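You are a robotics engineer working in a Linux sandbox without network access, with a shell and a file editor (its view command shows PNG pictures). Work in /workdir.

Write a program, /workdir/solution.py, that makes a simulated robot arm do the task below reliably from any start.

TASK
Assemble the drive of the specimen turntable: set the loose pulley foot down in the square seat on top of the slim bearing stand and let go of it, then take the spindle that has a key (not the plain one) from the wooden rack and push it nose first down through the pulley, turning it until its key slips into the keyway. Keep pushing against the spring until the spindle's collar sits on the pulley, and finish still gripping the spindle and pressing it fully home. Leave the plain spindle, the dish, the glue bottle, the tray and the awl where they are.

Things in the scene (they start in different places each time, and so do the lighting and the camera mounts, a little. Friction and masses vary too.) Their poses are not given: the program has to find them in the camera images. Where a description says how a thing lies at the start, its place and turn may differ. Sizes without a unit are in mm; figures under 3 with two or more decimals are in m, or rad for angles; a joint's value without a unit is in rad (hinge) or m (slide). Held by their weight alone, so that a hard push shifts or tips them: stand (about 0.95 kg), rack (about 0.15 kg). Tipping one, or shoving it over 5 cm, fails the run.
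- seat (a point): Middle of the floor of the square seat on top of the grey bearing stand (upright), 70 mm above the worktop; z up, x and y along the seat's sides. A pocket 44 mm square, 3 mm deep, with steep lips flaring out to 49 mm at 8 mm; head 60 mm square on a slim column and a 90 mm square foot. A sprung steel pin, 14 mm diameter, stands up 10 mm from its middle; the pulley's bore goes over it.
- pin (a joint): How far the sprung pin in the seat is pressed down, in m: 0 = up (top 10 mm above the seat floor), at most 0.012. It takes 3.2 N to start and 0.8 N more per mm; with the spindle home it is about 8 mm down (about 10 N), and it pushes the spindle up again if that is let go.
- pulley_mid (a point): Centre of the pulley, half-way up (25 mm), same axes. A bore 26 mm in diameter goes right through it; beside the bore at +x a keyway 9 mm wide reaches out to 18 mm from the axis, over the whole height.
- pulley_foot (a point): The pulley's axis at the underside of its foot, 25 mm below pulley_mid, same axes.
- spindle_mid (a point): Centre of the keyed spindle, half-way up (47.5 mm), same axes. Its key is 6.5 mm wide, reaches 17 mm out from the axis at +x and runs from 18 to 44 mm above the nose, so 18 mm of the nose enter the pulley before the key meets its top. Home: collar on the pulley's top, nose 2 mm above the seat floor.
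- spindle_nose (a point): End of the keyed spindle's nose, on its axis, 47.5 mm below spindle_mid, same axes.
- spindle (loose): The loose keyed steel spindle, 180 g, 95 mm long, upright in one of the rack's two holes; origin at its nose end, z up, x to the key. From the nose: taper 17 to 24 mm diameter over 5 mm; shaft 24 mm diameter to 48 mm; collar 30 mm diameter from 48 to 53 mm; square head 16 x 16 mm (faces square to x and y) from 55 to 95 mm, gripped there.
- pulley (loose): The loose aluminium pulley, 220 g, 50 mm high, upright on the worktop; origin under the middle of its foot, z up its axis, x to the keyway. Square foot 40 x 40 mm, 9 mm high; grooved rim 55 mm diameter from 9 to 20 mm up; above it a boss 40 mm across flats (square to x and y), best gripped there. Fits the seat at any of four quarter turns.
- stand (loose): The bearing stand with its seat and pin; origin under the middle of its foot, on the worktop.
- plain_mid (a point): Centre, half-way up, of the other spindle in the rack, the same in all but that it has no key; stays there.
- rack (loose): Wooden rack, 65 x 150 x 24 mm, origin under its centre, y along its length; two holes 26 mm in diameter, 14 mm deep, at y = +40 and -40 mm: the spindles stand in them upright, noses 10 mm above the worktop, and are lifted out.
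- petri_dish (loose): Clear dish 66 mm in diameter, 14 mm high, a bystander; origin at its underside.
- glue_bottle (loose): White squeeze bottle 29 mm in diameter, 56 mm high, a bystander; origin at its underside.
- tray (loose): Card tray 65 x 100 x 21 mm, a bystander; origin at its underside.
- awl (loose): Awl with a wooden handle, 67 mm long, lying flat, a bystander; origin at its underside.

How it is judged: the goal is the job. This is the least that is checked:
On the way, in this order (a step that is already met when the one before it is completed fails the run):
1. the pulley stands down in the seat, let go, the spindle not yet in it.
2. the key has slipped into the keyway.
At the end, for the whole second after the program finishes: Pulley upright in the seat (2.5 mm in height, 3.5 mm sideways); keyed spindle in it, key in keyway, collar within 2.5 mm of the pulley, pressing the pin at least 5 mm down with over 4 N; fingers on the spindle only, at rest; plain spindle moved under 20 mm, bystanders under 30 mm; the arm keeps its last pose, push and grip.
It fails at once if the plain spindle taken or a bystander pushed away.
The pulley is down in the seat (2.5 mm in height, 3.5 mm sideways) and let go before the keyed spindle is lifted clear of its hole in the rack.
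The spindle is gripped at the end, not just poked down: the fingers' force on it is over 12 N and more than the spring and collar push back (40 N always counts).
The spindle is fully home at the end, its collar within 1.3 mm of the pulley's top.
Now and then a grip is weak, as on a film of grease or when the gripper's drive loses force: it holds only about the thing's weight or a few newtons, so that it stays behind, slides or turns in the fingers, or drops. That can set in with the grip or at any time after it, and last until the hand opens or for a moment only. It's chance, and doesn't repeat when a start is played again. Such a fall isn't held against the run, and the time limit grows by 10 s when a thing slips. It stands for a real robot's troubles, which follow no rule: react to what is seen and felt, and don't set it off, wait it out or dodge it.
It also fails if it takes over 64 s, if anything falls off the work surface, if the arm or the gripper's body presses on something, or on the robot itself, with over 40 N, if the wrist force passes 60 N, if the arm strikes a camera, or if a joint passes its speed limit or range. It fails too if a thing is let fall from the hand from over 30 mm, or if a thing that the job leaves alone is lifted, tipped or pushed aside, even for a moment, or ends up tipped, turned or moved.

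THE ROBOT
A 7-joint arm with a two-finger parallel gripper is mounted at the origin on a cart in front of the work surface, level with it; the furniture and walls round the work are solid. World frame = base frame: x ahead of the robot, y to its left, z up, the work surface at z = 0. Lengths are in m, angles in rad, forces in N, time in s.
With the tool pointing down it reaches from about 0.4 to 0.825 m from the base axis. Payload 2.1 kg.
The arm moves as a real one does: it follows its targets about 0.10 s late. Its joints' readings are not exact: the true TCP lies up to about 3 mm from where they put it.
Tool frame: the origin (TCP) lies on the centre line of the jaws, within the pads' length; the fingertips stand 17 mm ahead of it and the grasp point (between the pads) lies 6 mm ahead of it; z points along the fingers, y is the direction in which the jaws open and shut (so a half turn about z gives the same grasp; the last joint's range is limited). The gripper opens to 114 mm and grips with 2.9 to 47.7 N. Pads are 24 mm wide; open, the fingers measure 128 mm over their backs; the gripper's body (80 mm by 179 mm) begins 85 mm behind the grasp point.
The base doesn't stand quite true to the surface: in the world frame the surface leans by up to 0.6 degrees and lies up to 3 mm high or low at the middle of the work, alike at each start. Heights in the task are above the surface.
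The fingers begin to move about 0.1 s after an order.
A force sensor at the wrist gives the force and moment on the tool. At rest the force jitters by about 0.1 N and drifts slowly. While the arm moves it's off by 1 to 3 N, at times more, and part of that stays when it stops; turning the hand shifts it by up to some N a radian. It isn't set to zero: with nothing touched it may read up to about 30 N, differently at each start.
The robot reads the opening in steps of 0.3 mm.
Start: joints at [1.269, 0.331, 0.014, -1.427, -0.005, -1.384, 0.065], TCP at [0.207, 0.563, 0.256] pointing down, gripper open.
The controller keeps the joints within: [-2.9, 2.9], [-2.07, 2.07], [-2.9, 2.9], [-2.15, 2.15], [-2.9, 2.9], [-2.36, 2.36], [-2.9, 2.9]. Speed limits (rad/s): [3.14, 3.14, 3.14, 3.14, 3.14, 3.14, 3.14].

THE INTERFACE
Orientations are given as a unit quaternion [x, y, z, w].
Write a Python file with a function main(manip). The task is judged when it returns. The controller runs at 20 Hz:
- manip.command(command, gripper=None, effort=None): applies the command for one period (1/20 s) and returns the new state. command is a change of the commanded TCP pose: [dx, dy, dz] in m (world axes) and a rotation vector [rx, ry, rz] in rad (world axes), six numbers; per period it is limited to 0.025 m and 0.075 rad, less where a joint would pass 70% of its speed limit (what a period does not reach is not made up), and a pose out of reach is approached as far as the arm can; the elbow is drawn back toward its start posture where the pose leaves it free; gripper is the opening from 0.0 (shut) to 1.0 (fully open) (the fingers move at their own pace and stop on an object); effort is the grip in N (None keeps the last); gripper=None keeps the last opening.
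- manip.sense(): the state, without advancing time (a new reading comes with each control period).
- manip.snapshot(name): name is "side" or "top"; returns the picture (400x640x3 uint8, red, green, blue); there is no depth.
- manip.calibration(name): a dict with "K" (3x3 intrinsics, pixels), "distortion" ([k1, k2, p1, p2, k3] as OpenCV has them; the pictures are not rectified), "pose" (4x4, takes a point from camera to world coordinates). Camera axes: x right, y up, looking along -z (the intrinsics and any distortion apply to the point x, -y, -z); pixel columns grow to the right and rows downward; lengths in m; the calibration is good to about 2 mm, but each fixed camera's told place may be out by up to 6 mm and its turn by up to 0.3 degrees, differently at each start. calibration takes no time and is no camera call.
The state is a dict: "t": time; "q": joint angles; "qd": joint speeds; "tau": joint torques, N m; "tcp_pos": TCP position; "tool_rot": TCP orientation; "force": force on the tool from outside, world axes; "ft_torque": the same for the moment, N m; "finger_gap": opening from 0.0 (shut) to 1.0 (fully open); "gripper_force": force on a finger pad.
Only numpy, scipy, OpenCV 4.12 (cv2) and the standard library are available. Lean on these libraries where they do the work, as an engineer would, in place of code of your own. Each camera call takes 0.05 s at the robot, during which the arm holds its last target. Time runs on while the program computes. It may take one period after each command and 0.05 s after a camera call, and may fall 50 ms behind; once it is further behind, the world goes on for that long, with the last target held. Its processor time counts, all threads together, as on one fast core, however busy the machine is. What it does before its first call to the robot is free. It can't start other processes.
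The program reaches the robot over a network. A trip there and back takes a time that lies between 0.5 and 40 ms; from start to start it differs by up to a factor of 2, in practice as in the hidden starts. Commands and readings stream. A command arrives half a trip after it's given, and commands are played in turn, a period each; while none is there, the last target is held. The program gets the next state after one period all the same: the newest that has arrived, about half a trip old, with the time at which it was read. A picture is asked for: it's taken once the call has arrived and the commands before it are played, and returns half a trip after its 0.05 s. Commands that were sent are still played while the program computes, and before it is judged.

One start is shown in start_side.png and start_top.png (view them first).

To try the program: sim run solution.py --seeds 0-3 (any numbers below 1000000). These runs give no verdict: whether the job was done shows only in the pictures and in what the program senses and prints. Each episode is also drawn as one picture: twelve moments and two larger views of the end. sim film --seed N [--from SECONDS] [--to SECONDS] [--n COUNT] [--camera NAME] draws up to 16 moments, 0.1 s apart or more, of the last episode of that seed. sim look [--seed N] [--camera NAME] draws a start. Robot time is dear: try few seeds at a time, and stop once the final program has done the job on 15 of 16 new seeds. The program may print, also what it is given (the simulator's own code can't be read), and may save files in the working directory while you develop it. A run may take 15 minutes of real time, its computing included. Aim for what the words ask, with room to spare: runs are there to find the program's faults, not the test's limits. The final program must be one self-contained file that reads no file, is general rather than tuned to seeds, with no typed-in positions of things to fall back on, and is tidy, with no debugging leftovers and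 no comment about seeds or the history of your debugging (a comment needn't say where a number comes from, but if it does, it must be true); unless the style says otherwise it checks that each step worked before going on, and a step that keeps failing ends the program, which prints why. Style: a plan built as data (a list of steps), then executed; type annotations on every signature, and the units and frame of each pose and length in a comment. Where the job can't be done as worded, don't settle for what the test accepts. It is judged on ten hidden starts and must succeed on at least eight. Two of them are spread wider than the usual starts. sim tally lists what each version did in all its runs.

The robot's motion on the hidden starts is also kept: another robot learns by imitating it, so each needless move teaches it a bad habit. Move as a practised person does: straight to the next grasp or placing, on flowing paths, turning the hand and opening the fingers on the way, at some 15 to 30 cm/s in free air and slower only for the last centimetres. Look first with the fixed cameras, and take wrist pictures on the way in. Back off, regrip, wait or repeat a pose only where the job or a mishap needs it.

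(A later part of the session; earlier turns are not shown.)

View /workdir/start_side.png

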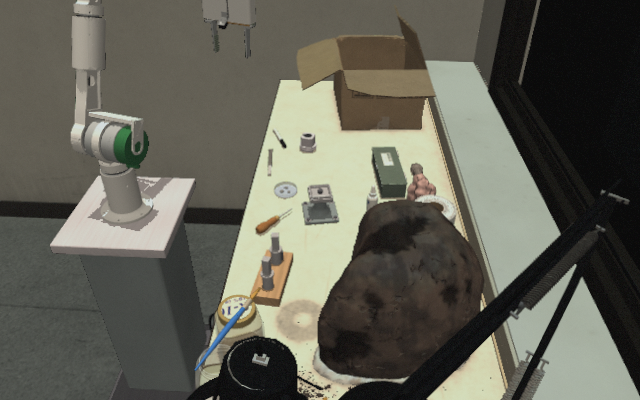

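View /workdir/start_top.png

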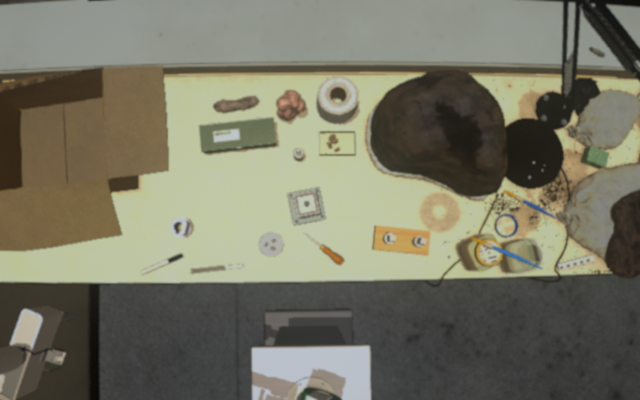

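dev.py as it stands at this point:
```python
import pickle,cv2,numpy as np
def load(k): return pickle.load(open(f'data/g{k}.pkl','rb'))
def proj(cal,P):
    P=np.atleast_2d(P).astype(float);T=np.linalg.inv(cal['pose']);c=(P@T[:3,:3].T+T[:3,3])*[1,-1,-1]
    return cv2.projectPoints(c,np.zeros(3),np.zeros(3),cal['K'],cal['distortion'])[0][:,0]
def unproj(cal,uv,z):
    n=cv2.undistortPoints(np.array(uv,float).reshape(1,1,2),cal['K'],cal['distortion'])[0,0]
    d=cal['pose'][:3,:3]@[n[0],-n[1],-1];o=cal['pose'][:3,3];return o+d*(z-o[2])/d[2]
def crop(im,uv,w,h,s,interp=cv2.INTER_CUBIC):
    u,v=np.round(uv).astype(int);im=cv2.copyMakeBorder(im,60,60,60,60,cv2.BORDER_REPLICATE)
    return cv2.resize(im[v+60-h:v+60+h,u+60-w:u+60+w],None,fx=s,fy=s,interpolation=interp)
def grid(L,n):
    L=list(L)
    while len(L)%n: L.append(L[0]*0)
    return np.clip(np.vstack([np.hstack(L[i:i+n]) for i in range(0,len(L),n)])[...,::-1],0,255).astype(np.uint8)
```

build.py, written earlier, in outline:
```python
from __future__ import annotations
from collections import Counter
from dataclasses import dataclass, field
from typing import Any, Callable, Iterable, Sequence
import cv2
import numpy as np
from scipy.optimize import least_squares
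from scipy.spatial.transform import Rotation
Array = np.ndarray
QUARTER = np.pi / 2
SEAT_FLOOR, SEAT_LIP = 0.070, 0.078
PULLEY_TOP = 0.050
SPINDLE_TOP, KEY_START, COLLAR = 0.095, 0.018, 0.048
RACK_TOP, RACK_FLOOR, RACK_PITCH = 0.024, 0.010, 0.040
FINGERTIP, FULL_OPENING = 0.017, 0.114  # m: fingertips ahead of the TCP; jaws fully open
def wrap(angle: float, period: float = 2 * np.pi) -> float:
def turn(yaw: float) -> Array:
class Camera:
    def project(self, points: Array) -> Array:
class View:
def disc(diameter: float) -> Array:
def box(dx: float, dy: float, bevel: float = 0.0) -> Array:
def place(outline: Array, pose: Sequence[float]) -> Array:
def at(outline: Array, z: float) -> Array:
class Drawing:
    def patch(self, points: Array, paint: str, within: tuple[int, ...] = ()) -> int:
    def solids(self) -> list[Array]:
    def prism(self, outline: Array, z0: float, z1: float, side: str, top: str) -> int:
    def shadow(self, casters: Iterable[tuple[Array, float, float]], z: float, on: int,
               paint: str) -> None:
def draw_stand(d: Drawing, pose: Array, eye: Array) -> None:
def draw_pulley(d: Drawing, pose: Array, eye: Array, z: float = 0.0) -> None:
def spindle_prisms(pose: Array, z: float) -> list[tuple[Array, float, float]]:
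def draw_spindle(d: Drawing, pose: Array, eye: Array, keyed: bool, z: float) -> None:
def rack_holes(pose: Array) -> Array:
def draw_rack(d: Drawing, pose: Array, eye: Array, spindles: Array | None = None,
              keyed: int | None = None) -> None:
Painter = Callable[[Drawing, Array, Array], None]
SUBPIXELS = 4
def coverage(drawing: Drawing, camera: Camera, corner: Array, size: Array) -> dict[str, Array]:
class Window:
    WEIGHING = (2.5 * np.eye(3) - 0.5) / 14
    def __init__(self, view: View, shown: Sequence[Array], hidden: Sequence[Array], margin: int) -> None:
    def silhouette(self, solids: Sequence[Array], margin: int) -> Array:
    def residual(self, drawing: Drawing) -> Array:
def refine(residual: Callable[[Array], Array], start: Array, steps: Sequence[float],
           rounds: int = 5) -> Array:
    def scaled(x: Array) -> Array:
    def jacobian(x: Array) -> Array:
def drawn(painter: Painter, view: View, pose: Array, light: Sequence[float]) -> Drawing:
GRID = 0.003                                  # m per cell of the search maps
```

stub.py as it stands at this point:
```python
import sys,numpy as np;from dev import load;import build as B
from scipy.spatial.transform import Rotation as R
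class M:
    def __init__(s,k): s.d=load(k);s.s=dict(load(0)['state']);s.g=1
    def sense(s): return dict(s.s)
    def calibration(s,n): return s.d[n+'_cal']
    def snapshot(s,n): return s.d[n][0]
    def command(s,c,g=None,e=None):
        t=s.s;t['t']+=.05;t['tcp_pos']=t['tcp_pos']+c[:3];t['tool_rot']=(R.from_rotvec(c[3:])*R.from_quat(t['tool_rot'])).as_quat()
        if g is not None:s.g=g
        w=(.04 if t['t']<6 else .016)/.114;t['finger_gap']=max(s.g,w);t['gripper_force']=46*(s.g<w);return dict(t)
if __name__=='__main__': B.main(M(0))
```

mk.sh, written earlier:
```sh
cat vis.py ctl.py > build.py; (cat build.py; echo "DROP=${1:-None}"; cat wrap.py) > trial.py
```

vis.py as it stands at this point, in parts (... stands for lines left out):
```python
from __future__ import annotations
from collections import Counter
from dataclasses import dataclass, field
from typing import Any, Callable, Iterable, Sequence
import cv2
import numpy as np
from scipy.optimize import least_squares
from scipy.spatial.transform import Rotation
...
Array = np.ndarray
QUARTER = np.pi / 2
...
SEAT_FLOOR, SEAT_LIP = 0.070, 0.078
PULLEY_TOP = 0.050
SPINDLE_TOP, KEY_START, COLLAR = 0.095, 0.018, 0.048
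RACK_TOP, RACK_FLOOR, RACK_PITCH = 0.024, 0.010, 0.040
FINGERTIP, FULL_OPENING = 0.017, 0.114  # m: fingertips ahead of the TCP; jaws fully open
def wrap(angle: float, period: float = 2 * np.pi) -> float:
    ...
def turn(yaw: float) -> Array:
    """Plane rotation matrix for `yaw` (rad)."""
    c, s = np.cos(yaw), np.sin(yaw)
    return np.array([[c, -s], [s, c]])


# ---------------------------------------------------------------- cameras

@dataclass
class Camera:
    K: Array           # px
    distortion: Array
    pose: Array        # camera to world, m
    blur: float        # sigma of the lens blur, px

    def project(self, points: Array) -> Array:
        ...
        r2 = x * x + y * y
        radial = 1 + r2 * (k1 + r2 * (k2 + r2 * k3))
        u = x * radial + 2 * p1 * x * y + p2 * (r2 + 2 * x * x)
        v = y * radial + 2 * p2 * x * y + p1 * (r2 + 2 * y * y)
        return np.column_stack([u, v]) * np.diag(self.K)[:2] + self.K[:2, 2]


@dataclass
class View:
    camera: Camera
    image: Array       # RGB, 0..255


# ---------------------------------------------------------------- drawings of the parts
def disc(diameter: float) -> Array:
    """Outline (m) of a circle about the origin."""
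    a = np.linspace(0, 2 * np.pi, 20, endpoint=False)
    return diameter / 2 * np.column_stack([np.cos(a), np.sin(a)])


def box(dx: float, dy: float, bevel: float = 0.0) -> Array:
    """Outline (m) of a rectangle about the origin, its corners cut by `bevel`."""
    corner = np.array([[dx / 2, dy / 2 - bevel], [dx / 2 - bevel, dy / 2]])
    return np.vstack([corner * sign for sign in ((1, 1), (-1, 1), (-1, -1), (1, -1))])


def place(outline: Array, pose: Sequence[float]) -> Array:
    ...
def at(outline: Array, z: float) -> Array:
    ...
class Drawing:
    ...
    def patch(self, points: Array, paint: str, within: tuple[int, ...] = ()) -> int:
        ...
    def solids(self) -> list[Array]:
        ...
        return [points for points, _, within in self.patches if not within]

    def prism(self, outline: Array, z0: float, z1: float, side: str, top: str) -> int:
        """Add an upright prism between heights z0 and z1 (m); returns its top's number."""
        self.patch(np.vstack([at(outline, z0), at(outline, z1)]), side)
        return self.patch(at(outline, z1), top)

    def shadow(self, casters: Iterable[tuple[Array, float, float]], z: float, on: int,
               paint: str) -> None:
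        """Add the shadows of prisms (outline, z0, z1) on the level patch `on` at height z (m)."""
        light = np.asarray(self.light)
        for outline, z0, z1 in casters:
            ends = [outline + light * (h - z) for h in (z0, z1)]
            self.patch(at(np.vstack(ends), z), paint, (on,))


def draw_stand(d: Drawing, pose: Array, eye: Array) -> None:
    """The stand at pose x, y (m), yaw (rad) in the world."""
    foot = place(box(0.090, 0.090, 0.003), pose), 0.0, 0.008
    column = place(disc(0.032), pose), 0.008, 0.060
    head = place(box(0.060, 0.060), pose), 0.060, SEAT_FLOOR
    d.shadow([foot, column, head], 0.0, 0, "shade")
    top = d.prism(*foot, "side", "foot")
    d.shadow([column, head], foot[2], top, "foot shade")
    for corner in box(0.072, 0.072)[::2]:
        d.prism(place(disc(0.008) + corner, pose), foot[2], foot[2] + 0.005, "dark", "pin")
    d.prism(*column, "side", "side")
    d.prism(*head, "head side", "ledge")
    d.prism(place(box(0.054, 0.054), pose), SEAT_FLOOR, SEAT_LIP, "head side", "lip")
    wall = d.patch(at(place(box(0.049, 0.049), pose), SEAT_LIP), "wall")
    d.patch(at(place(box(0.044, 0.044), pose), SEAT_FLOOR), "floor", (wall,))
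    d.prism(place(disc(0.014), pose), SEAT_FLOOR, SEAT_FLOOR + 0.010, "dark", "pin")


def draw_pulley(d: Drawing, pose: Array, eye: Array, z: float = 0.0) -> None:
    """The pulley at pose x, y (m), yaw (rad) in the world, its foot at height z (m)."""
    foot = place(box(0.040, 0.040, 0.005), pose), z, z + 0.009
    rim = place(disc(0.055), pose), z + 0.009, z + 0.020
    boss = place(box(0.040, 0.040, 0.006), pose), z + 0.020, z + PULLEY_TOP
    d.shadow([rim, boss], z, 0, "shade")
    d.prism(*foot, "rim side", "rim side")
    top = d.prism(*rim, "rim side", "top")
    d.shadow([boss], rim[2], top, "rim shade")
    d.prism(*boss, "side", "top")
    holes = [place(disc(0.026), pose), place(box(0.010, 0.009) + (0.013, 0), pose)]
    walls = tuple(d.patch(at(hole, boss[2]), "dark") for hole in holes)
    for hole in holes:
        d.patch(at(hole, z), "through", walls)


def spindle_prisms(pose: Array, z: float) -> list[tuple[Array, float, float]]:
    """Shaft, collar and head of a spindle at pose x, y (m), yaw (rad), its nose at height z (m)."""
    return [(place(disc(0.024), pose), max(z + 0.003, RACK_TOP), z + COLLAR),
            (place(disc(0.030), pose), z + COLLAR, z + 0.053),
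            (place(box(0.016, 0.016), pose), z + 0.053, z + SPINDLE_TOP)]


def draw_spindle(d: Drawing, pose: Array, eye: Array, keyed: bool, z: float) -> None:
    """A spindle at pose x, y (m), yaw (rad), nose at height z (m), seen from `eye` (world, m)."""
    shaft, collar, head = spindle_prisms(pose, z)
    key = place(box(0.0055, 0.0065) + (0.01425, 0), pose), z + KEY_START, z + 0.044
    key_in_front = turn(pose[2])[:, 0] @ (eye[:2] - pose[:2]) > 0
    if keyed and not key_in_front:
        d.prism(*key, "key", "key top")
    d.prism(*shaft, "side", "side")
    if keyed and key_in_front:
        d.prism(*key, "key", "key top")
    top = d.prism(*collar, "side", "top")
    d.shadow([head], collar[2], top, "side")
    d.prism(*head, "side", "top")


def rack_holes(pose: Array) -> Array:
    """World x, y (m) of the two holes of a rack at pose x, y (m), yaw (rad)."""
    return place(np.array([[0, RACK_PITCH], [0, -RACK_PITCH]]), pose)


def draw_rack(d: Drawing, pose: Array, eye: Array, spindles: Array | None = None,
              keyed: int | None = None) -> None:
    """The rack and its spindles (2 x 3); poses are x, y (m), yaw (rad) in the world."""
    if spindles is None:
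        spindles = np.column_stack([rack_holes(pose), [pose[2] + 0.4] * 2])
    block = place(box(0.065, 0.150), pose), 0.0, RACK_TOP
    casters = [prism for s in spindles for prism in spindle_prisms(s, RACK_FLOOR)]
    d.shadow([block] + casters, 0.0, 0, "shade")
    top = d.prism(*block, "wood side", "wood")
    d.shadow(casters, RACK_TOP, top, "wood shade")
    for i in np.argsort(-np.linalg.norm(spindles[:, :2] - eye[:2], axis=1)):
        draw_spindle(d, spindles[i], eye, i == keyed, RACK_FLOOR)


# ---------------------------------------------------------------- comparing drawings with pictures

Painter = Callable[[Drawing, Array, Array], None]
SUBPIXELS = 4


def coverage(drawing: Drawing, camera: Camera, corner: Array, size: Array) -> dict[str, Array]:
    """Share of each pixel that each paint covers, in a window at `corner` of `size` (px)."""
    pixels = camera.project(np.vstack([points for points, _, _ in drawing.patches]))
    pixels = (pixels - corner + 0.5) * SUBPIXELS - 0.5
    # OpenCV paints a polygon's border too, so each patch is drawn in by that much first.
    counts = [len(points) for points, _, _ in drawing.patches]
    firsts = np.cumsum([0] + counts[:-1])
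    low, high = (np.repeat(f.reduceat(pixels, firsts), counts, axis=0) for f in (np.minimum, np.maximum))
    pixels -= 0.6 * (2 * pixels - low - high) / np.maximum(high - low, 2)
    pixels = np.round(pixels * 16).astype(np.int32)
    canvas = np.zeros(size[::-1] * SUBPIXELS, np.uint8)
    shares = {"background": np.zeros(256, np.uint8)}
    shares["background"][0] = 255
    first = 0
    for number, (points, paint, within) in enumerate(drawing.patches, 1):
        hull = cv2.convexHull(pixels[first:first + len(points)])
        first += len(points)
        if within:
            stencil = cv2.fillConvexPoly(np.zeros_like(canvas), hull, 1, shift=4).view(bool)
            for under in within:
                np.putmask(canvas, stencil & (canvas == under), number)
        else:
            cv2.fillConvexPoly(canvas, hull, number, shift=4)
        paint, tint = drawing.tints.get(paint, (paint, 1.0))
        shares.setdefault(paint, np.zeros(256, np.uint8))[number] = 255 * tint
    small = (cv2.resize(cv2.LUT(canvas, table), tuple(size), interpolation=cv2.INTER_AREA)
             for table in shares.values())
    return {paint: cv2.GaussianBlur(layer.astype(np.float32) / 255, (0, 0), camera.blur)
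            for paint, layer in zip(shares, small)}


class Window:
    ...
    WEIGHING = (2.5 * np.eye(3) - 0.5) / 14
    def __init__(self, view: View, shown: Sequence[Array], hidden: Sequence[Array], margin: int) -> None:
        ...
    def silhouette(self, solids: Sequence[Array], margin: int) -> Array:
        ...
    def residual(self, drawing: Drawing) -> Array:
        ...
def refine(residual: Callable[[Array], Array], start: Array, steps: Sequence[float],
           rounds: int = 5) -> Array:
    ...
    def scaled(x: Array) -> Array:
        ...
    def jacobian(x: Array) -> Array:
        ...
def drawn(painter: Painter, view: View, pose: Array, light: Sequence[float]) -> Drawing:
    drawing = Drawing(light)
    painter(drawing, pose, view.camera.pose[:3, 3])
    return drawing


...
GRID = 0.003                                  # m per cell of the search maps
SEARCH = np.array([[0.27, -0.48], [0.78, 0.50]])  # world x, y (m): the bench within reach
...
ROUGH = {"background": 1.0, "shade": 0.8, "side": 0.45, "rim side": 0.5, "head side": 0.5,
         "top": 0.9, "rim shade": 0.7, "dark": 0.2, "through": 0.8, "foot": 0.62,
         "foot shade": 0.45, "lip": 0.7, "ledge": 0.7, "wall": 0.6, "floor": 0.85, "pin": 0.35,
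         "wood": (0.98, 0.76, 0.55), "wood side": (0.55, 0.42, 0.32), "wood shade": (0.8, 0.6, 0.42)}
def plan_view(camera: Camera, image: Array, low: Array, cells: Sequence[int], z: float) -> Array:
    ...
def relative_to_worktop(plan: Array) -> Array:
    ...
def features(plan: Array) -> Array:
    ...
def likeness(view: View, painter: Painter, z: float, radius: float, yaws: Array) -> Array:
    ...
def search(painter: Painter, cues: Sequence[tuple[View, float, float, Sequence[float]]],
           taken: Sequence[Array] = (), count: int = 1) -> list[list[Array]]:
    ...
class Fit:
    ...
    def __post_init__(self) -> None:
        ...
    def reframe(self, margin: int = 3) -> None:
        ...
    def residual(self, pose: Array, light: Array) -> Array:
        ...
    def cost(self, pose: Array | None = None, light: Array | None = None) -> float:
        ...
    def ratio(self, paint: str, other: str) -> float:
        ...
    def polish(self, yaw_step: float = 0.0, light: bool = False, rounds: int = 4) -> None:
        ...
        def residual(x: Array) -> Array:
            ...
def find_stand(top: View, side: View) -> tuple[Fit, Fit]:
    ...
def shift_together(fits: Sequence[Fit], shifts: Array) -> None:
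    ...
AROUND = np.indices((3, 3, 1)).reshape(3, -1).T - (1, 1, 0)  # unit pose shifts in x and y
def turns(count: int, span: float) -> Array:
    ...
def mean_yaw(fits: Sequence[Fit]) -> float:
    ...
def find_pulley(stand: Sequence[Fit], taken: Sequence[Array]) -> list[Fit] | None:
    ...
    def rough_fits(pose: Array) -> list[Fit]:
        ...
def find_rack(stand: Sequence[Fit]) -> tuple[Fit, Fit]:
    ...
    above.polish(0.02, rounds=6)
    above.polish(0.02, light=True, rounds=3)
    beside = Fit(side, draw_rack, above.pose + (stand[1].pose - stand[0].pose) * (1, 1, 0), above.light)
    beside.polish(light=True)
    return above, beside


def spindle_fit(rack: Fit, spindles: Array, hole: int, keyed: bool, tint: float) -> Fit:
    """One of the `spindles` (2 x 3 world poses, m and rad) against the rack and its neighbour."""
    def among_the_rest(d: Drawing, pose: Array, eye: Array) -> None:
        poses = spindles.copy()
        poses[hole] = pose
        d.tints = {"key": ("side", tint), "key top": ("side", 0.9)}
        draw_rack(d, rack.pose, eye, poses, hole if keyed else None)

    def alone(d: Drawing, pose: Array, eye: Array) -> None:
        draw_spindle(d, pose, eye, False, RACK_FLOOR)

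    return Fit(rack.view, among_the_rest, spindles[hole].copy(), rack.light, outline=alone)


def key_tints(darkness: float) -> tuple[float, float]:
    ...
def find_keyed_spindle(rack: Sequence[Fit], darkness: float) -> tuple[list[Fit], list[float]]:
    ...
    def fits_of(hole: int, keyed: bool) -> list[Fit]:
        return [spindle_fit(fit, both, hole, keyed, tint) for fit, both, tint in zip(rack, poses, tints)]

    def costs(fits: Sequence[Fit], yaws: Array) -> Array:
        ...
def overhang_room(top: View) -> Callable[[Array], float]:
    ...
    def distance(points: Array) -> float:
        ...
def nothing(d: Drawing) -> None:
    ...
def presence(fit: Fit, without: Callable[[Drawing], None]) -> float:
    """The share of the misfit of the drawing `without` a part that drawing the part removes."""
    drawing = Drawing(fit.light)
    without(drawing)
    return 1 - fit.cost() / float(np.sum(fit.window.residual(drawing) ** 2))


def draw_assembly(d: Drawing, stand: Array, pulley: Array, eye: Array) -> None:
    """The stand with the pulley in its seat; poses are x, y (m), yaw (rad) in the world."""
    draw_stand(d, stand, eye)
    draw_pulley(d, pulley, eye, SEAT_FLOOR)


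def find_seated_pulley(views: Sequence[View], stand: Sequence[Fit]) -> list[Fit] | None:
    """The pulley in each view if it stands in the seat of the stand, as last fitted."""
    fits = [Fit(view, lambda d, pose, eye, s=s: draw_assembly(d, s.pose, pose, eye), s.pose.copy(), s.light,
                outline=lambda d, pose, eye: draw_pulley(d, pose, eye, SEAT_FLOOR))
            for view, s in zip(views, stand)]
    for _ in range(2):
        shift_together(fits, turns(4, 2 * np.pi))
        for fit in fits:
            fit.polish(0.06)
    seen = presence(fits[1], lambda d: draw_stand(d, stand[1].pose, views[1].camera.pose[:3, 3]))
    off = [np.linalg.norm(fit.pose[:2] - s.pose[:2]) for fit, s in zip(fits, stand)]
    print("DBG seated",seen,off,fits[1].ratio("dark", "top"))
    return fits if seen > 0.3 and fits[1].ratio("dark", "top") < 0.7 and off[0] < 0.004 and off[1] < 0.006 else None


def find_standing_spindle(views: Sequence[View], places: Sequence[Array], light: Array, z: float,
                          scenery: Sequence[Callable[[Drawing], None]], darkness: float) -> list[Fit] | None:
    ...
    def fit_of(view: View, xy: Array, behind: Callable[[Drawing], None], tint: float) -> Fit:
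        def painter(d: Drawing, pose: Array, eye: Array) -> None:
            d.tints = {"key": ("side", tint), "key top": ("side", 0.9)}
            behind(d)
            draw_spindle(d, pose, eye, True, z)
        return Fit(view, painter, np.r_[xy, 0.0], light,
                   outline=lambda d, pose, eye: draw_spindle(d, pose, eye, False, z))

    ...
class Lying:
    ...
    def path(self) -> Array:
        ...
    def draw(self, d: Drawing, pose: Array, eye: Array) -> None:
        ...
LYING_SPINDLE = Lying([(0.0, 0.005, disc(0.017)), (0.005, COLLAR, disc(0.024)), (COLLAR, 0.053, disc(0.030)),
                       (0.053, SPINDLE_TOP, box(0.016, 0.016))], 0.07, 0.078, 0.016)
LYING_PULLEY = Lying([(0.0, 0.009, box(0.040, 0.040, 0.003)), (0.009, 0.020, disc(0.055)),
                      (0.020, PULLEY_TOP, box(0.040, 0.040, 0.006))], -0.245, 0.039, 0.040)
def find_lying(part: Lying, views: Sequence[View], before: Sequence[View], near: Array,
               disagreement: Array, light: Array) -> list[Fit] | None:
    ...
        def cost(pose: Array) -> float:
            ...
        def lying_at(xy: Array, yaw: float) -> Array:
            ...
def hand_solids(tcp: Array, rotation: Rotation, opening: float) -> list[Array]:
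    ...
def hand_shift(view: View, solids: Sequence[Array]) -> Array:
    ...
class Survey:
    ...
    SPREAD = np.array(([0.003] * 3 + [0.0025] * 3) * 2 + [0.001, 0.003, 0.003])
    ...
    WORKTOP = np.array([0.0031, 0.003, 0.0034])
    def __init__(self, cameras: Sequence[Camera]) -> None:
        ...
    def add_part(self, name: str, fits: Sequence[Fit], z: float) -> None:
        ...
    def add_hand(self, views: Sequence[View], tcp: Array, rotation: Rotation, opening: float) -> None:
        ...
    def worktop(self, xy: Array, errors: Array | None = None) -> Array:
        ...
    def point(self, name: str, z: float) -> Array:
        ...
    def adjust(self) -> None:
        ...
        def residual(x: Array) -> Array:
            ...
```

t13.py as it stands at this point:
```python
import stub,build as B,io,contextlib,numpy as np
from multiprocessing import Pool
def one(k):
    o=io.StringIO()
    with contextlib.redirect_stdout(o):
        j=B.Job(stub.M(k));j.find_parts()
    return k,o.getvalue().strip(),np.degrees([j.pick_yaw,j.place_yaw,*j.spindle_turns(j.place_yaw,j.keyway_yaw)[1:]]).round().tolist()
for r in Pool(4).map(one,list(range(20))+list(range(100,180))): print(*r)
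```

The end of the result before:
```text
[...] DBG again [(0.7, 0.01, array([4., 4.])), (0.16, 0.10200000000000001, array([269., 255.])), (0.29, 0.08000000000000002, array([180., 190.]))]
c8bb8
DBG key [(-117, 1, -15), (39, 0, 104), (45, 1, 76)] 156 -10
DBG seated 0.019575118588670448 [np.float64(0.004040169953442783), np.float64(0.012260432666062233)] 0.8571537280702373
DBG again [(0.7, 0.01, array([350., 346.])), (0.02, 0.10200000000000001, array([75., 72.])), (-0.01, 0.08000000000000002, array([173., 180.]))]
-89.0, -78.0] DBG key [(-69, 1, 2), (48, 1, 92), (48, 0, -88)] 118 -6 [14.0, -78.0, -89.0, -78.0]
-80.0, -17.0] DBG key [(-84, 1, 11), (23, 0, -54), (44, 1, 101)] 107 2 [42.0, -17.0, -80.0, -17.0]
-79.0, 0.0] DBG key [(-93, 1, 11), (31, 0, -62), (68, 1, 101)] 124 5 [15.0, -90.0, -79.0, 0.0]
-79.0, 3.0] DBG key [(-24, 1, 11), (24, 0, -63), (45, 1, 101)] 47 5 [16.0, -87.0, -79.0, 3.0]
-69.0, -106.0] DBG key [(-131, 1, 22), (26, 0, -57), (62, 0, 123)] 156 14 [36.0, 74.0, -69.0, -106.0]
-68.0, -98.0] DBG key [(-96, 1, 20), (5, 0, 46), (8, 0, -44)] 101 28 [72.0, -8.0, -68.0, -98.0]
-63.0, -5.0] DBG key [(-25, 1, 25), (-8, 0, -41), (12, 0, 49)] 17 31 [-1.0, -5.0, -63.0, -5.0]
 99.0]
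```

```bash
cd /workdir; cat > t15.py <<'E'
from dev import *
from build import *
import sys
d=pickle.load(open(f'keep/r_5d086.pkl','rb'));P=d['P'];cams=[Camera(**d['cal'][c],blur=b) for c,b in(('top',.85),('side',.6))]
vw=lambda i:[View(c,p[2].astype(np.float32)) for c,p in zip(cams,P[i:i+2])]
S=find_stand(*vw(0));K=find_rack(S);Pu=find_pulley(S,[S[0].pose[:2]]);dk=Pu[1].ratio('dark','side');print(dk,[k.light for k in K],S[0].light)
for x in(.5,dk,.7):sp,_=find_keyed_spindle(K,x)
A=[crop(v.image,v.camera.project(np.r_[k.pose[:2]+(0,.03),.05])[0],48,48,7) for i in(0,8) for v,k in zip(vw(i),K)]
cv2.imwrite('pics/s.png',grid(A,2))
E
python t15.py
```

View /workdir/pics/s.png

```text
DBG pulley [0.33, 0.42] [0.96, 0.72] 0.6
0.4788940267676052 [array([0.38072205, 0.92930729]), array([0.38515804, 0.95425915])] [0.37018288 0.89910554]
DBG key [(-12, 0, -35), (-7, 1, 17), (18, 0, 47)] 5 -28
DBG key [(-10, 1, 17), (-10, 0, -35), (18, 0, 47)] 1 23
DBG key [(-16, 0, -43), (17, 1, 17), (25, 1, -65)] 34 -36
```

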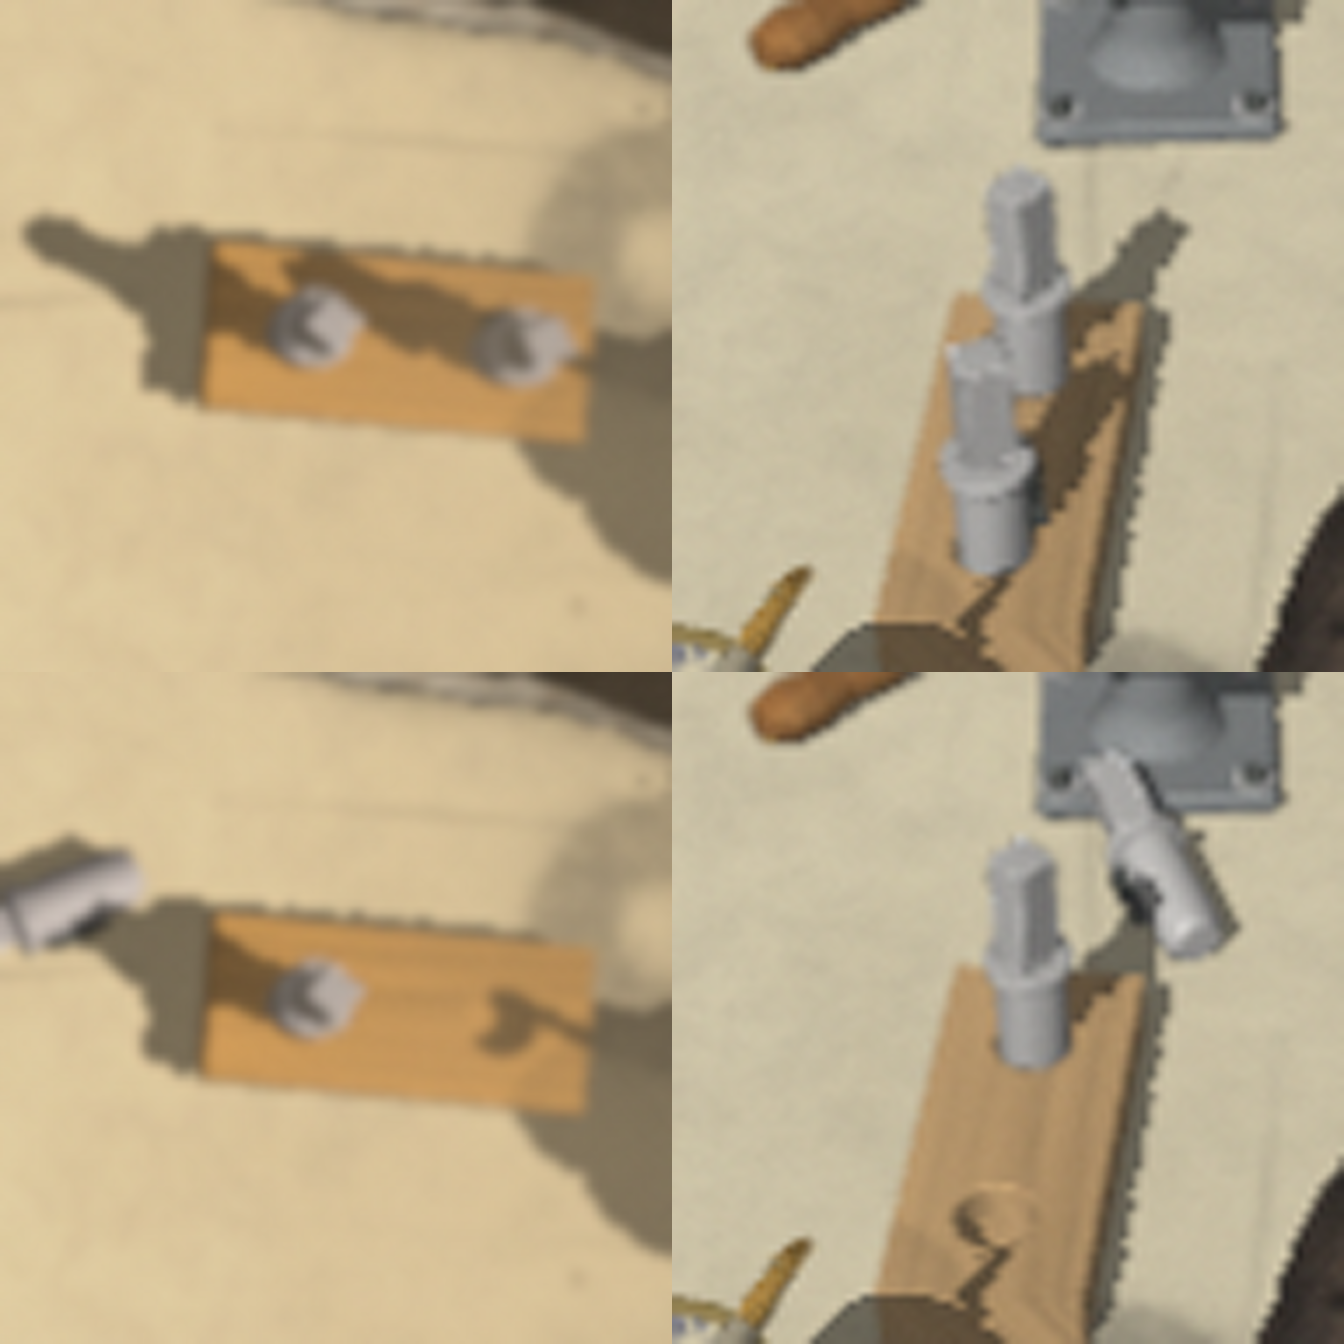

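```bash
cd /workdir; for s in $(seq 180 279); do for c in side top; do p=$(sim look --seed $s --camera $c | sed 's/picture: //'); mv $p looks/${s}_$c.png; done; done; sed -i 's/range(100,180)/range(180,280)/' reg.py; OMP_NUM_THREADS=1 python reg.py
python - <<'E'
import pickle,glob
for i,f in enumerate(['5d086','b5df0','18587','c8bb8','32305','9540a']):
    d=pickle.load(open(f'keep/r_{f}.pkl','rb'));pickle.dump(dict(top=[d['P'][0][2]],side=[d['P'][1][2]],top_cal=d['cal']['top'],side_cal=d['cal']['side']),open(f'data/g{20+i}.pkl','wb'))
E
cat > t13.py <<'E'
import stub,build as B,io,contextlib,numpy as np,sys,pickle,re
from multiprocessing import Pool
def one(k):
    o=io.StringIO()
    with contextlib.redirect_stdout(o):
        j=B.Job(stub.M(k))
        try: j.find_parts()
        except B.Mishap as m: return k,'MISHAP',o.getvalue()
    l=[x for x in o.getvalue().split('\n') if 'key' in x][0].split()
    return k,int(l[-2]),int(l[3].strip(',')),int(l[-1]),' '.join(l[2:-2]),o.getvalue().count('pulley'),round(j.darkness,2)
r=Pool(4).map(one,list(range(26))+list(range(100,280)))
print([x for x in r if x[1]=='MISHAP']);r=[x for x in r if x[1]!='MISHAP']
for x in sorted(r,key=lambda x:x[1])[:14]:print(x)
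print('median',np.median([x[1] for x in r]),'rel yaw',sorted(x[3] for x in r)[:5],sorted(x[3] for x in r)[-5:],'second search',[x[0] for x in r if x[5]>1])
if len(sys.argv)>2:
    o={x[0]:x for x in pickle.load(open(sys.argv[2],'rb'))};print('changed',[(x[:4],o[x[0]][:4]) for x in r if x[0] in o and (x[2]!=o[x[0]][2] or abs(x[3]-o[x[0]][3])>30)])
pickle.dump(r,open(sys.argv[1],'wb'))
E
OMP_NUM_THREADS=1 python t13.py logs/k0.pkl
cp vis.py vis0.py; python - <<'E'
s=open('vis.py').read()
a=s.index("@dataclass\nclass Drawing");b=s.index("    def shadow(")
s=s[:a]+'''Paint = str | dict[str, float]  # the name of a colour, or a weighted sum of such


@dataclass
class Drawing:
    """Convex patches in the world (m) as seen from `eye`, painted in turn."""
    eye: Array              # world, m
    light: Sequence[float]  # a shadow's shift in world x, y per unit of height
    patches: list[tuple[Array, Paint, tuple[int, ...]]] = field(default_factory=list)

    def patch(self, points: Array, paint: Paint, within: tuple[int, ...] = ()) -> int:
        """Add a patch, clipped to the patches `within` (0: the background); returns its number."""
        self.patches.append((points, paint, within))
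        return len(self.patches)

    def solids(self) -> list[Array]:
        """The patches that make up the outline of what is drawn."""
        return [points for points, _, within in self.patches if not within]

    def prism(self, outline: Array, z0: float, z1: float, side: Paint, top: Paint) -> int:
        """Add an upright prism between heights z0 and z1 (m); returns its top's number."""
        self.patch(np.vstack([at(outline, z0), at(outline, z1)]), side)
        return self.patch(at(outline, z1), top)

    def metal(self, outline: Array, z0: float, z1: float, tint: float = 1.0) -> int:
        """A prism of metal, `tint` times as bright as steel, its sides lit as they face the lamp."""
        self.patch(np.vstack([at(outline, z0), at(outline, z1)]), {"side": tint})
        edges = np.roll(outline, -1, axis=0) - outline
        normals = edges[:, ::-1] * (1, -1) / np.linalg.norm(edges, axis=1, keepdims=True)
        lit = -normals @ self.light / np.hypot(1, np.linalg.norm(self.light))
        for i in np.flatnonzero((lit > 0.08) & (((self.eye[:2] - outline) * normals).sum(1) > 0.05)):
            ends = np.array([outline[i], outline[i] + edges[i]])
            self.patch(np.vstack([at(ends, z0), at(ends, z1)]), {"side": tint, "lamp": tint * lit[i]})
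        return self.patch(at(outline, z1), {"top": tint})

'''+s[b:]
s=s.replace('''    corner = np.array([[dx / 2, dy / 2 - bevel], [dx / 2 - bevel, dy / 2]])
    return np.vstack([corner * sign for sign in ((1, 1), (-1, 1), (-1, -1), (1, -1))])''','''    x, y = dx / 2, dy / 2
    half = [(x, y - bevel), (x - bevel, y), (bevel - x, y), (-x, y - bevel)] if bevel else [(x, y), (-x, y)]
    return np.vstack([half, np.negative(half)])''').replace("box(0.072, 0.072)[::2]","box(0.072, 0.072)").replace("Outline (m) of a rectangle","Anticlockwise outline (m) of a rectangle").replace("Outline (m) of a circle","Anticlockwise outline (m) of a circle")
s=s.replace('''        paint, tint = drawing.tints.get(paint, (paint, 1.0))
        shares.setdefault(paint, np.zeros(256, np.uint8))[number] = 255 * tint
''','''        for name, weight in ({paint: 1.0} if isinstance(paint, str) else paint).items():
            shares.setdefault(name, np.zeros(256, np.uint8))[number] = 255 * weight
''')
s=s.replace('d.prism(*boss, "side", "top")','d.metal(*boss)')
a=s.index("def draw_spindle(");b=s.index("def rack_holes")
s=s[:a]+'''def draw_spindle(d: Drawing, pose: Array, z: float, key_tint: float | None = None) -> None:
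    """A spindle at world pose x, y (m), yaw (rad), its nose at height z (m); plain if no `key_tint`."""
    shaft, collar, head = spindle_prisms(pose, z)
    key = place(box(0.0055, 0.0065) + (0.01425, 0), pose), max(z + KEY_START, shaft[1]), z + 0.044
    key_in_front = turn(pose[2])[:, 0] @ (d.eye[:2] - pose[:2]) > 0
    if key_tint and not key_in_front:
        d.metal(*key, key_tint)
    d.metal(*shaft)
    if key_tint and key_in_front:
        d.metal(*key, key_tint)
    top = d.metal(*collar)
    d.shadow([head], collar[2], top, "side")
    d.metal(*head)


'''+s[b:]
s=s.replace('''def draw_rack(d: Drawing, pose: Array, eye: Array, spindles: Array | None = None,
              keyed: int | None = None) -> None:
    """The rack and its spindles (2 x 3); poses are x, y (m), yaw (rad) in the world."""''','''def draw_rack(d: Drawing, pose: Array, spindles: Array | None = None,
              key_tints: Sequence[float | None] = (None, None)) -> None:
    """The rack and its spindles (n x 3); poses are x, y (m), yaw (rad) in the world."""''').replace("spindles[:, :2] - eye[:2]","spindles[:, :2] - d.eye[:2]").replace("draw_spindle(d, spindles[i], eye, i == keyed, RACK_FLOOR)","draw_spindle(d, spindles[i], RACK_FLOOR, key_tints[i])")
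s=s.replace("Callable[[Drawing, Array, Array], None]","Callable[[Drawing, Array], None]  # draws a part at a world pose: x, y (m), yaw (rad)")
s=s.replace("    drawing = Drawing(light)\n    painter(drawing, pose, view.camera.eye)","    drawing = Drawing(view.camera.eye, light)\n    painter(drawing, pose)").replace("Drawing(fit.light)","Drawing(fit.view.camera.eye, fit.light)")
s=s.replace("        d.tint_key(tint)\n","").replace("draw_rack(d, rack.pose, eye, poses, hole if keyed else None)","draw_rack(d, rack.pose, poses, [key_tint if i == hole else None for i in range(2)])").replace("keyed: bool, tint: float) -> Fit:","key_tint: float | None) -> Fit:").replace("spindle_fit(fit, both, hole, keyed, tint) for","spindle_fit(fit, both, hole, tint if keyed else None) for")
s=s.replace("draw_spindle(d, pose, eye, False, RACK_FLOOR)","draw_spindle(d, pose, RACK_FLOOR)").replace("draw_spindle(d, pose, eye, True, z)","draw_spindle(d, pose, z, tint)").replace("draw_spindle(d, pose, eye, False, z)","draw_spindle(d, pose, z)")
s=s.replace(", eye: Array","").replace("d, pose, eye:","d, pose:").replace(", eye)",")").replace(", eye, SEAT_FLOOR",", SEAT_FLOOR").replace(", views[i].camera.eye","").replace(", views[1].camera.eye","")
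open('vis.py','w').write(s)
E
sh mk.sh; grep -n "eye" vis.py;  OMP_NUM_THREADS=1 python t13.py logs/k1.pkl logs/k0.pkl
```

```text
[(187, 'MISHAP', 'DBG pulley [0.31, 0.33] [0.47, 0.24] 1.7\nDBG pulley [0.31, 0.33] [0.47, 0.24] 1.7\n'), (221, 'MISHAP', 'DBG pulley [0.71, 0.26] [0.42, 0.9] 1.7\nDBG pulley [0.71, 0.26] [0.42, 0.9] 1.7\n')]
(20, 1, 1, 23, '[(-10, 1, 17), (-10, 0, -35), (18, 0, 47)]', 1, 0.48)
(212, 1, 0, -42, '[(2, 0, -28), (3, 1, 43), (8, 0, 62)]', 1, 0.67)
(210, 3, 0, -38, '[(-8, 0, -26), (-5, 1, 64), (2, 0, 64)]', 1, 0.54)
(151, 13, 0, -47, '[(5, 0, -34), (17, 0, 48), (17, 1, 41)]', 1, 0.53)
(117, 17, 1, 31, '[(-25, 1, 25), (-8, 0, -41), (12, 0, 49)]', 1, 0.51)
(205, 20, 0, 36, '[(7, 0, 39), (27, 1, -48), (32, 0, -51)]', 1, 0.46)
(242, 26, 0, -24, '[(6, 0, -30), (32, 1, -57), (38, 0, 60)]', 1, 0.49)
(213, 28, 1, 50, '[(-14, 1, 59), (13, 0, -47), (44, 1, -39)]', 1, 0.65)
(224, 34, 0, -31, '[(-11, 0, -19), (23, 1, 109), (31, 0, 71)]', 1, 0.57)
(130, 37, 1, -4, '[(-24, 1, 3), (13, 0, -57), (41, 1, 93)]', 1, 0.47)
(15, 38, 0, 36, '[(-19, 0, 46), (-1, 0, -44), (19, 1, 59)]', 1, 0.44)
(166, 38, 0, -36, '[(-13, 0, -22), (25, 1, 111), (37, 0, 68)]', 1, 0.6)
(140, 39, 0, -32, '[(0, 0, -26), (38, 0, -108), (38, 1, 62)]', 1, 0.39)
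(132, 42, 0, -25, '[(-17, 0, -12), (24, 0, 78), (25, 1, 61)]', 2, 0.47)
median 108.0 rel yaw [-52, -50, -48, -48, -48] [47, 47, 48, 49, 50] second search [132, 234]
46:    def eye(self) -> Array:
52:        local = (np.atleast_2d(points) - self.eye) @ self.pose[:3, :3]
100:    """Convex patches in the world (m) as seen from `eye`, painted in turn."""
101:    eye: Array              # world, m
125:        for i in np.flatnonzero((lit > 0.08) & (((self.eye[:2] - outline) * normals).sum(1) > 0.05)):
185:    key_in_front = turn(pose[2])[:, 0] @ (d.eye[:2] - pose[:2]) > 0
211:    for i in np.argsort(-np.linalg.norm(spindles[:, :2] - d.eye[:2], axis=1)):
257:    WEIGHING = (2.5 * np.eye(3) - 0.5) / 14
281:        ridge = 0.02 * np.eye(len(layers))
305:        return np.column_stack([(scaled(x + sign * e) - here) * sign for e in np.eye(len(x))])
313:    drawing = Drawing(view.camera.eye, light)
540:def find_keyed_spindle(rack: Sequence[Fit], darkness: float) -> tuple[list[Fit], list[float]]:
541:    """The keyed spindle in each view, and the quarter turns (rad) its key may be off by, in order.
547:    def fits_of(hole: int, keyed: bool) -> list[Fit]:
548:        return [spindle_fit(fit, both, hole, tint if keyed else None) for fit, both, tint in zip(rack, poses, tints)]
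563:        keyed = fits_of(hole, True)
570:            scores = costs(keyed, yaws) - plain + doubt
606:    drawing = Drawing(fit.view.camera.eye, fit.light)
636:    """The keyed spindle at world x, y (m), its nose at height z (m), in what `scenery` draws."""
648:    """The keyed spindle in each view and its nose's height (m), if it stands in rack or pulley.
760:                eye = camera.eye
761:                points = np.vstack([parts, *(hand[i] for hand, _ in self.hands)]) - eye - error[:3]
762:                points = points @ cv2.Rodrigues(error[3:])[0] + eye
[(187, 'MISHAP', 'DBG pulley [0.31, 0.34] [0.47, 0.28] 2.2\nDBG pulley [0.31, 0.34] [0.47, 0.28] 2.2\n'), (221, 'MISHAP', 'DBG pulley [0.71, 0.25] [0.42, 0.9] 1.8\nDBG pulley [0.71, 0.25] [0.42, 0.9] 1.8\n')]
(212, 1, 1, 30, '[(2, 1, 44), (3, 0, -20), (11, 0, 70)]', 1, 0.72)
(20, 3, 1, 23, '[(18, 1, 16), (21, 0, -41), (23, 0, 49)]', 1, 0.8)
(210, 3, 0, -42, '[(-5, 0, -29), (-2, 1, 66), (8, 0, 61)]', 1, 0.54)
(168, 8, 1, -38, '[(0, 1, -29), (0, 1, 61), (8, 0, -42)]', 1, 0.97)
(151, 15, 1, 38, '[(-9, 1, 51), (6, 0, -34), (19, 0, 56)]', 1, 0.59)
(272, 19, 0, -49, '[(-2, 0, -49), (1, 0, 41), (17, 1, -48)]', 1, 0.76)
(117, 23, 1, 31, '[(-11, 1, 26), (12, 0, -42), (13, 0, 48)]', 1, 0.68)
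(242, 24, 0, -25, '[(10, 0, -31), (34, 1, -57), (48, 0, 59)]', 1, 0.49)
(265, 24, 1, -32, '[(-13, 1, -35), (10, 0, -53), (14, 1, 55)]', 1, 0.81)
(133, 32, 1, -1, '[(4, 1, 5), (36, 0, -65), (48, 1, 95)]', 1, 0.91)
(177, 33, 0, 2, '[(-20, 0, 0), (13, 1, -40), (34, 1, 50)]', 1, 0.68)
(205, 35, 0, 41, '[(-7, 0, 43), (4, 0, -39), (28, 1, -47)]', 1, 0.46)
(224, 36, 0, -38, '[(-10, 0, -26), (24, 0, 64), (25, 1, 109)]', 1, 0.6)
(239, 36, 0, -16, '[(-15, 0, -29), (21, 1, -55), (40, 0, 61)]', 1, 0.63)
median 102.5 rel yaw [-53, -50, -50, -49, -49] [46, 46, 47, 48, 50] second search [132, 234]
changed [((151, 15, 1, 38), (151, 13, 0, -47)), ((212, 1, 1, 30), (212, 1, 0, -42)), ((272, 19, 0, -49), (272, 42, 0, 36))]
```

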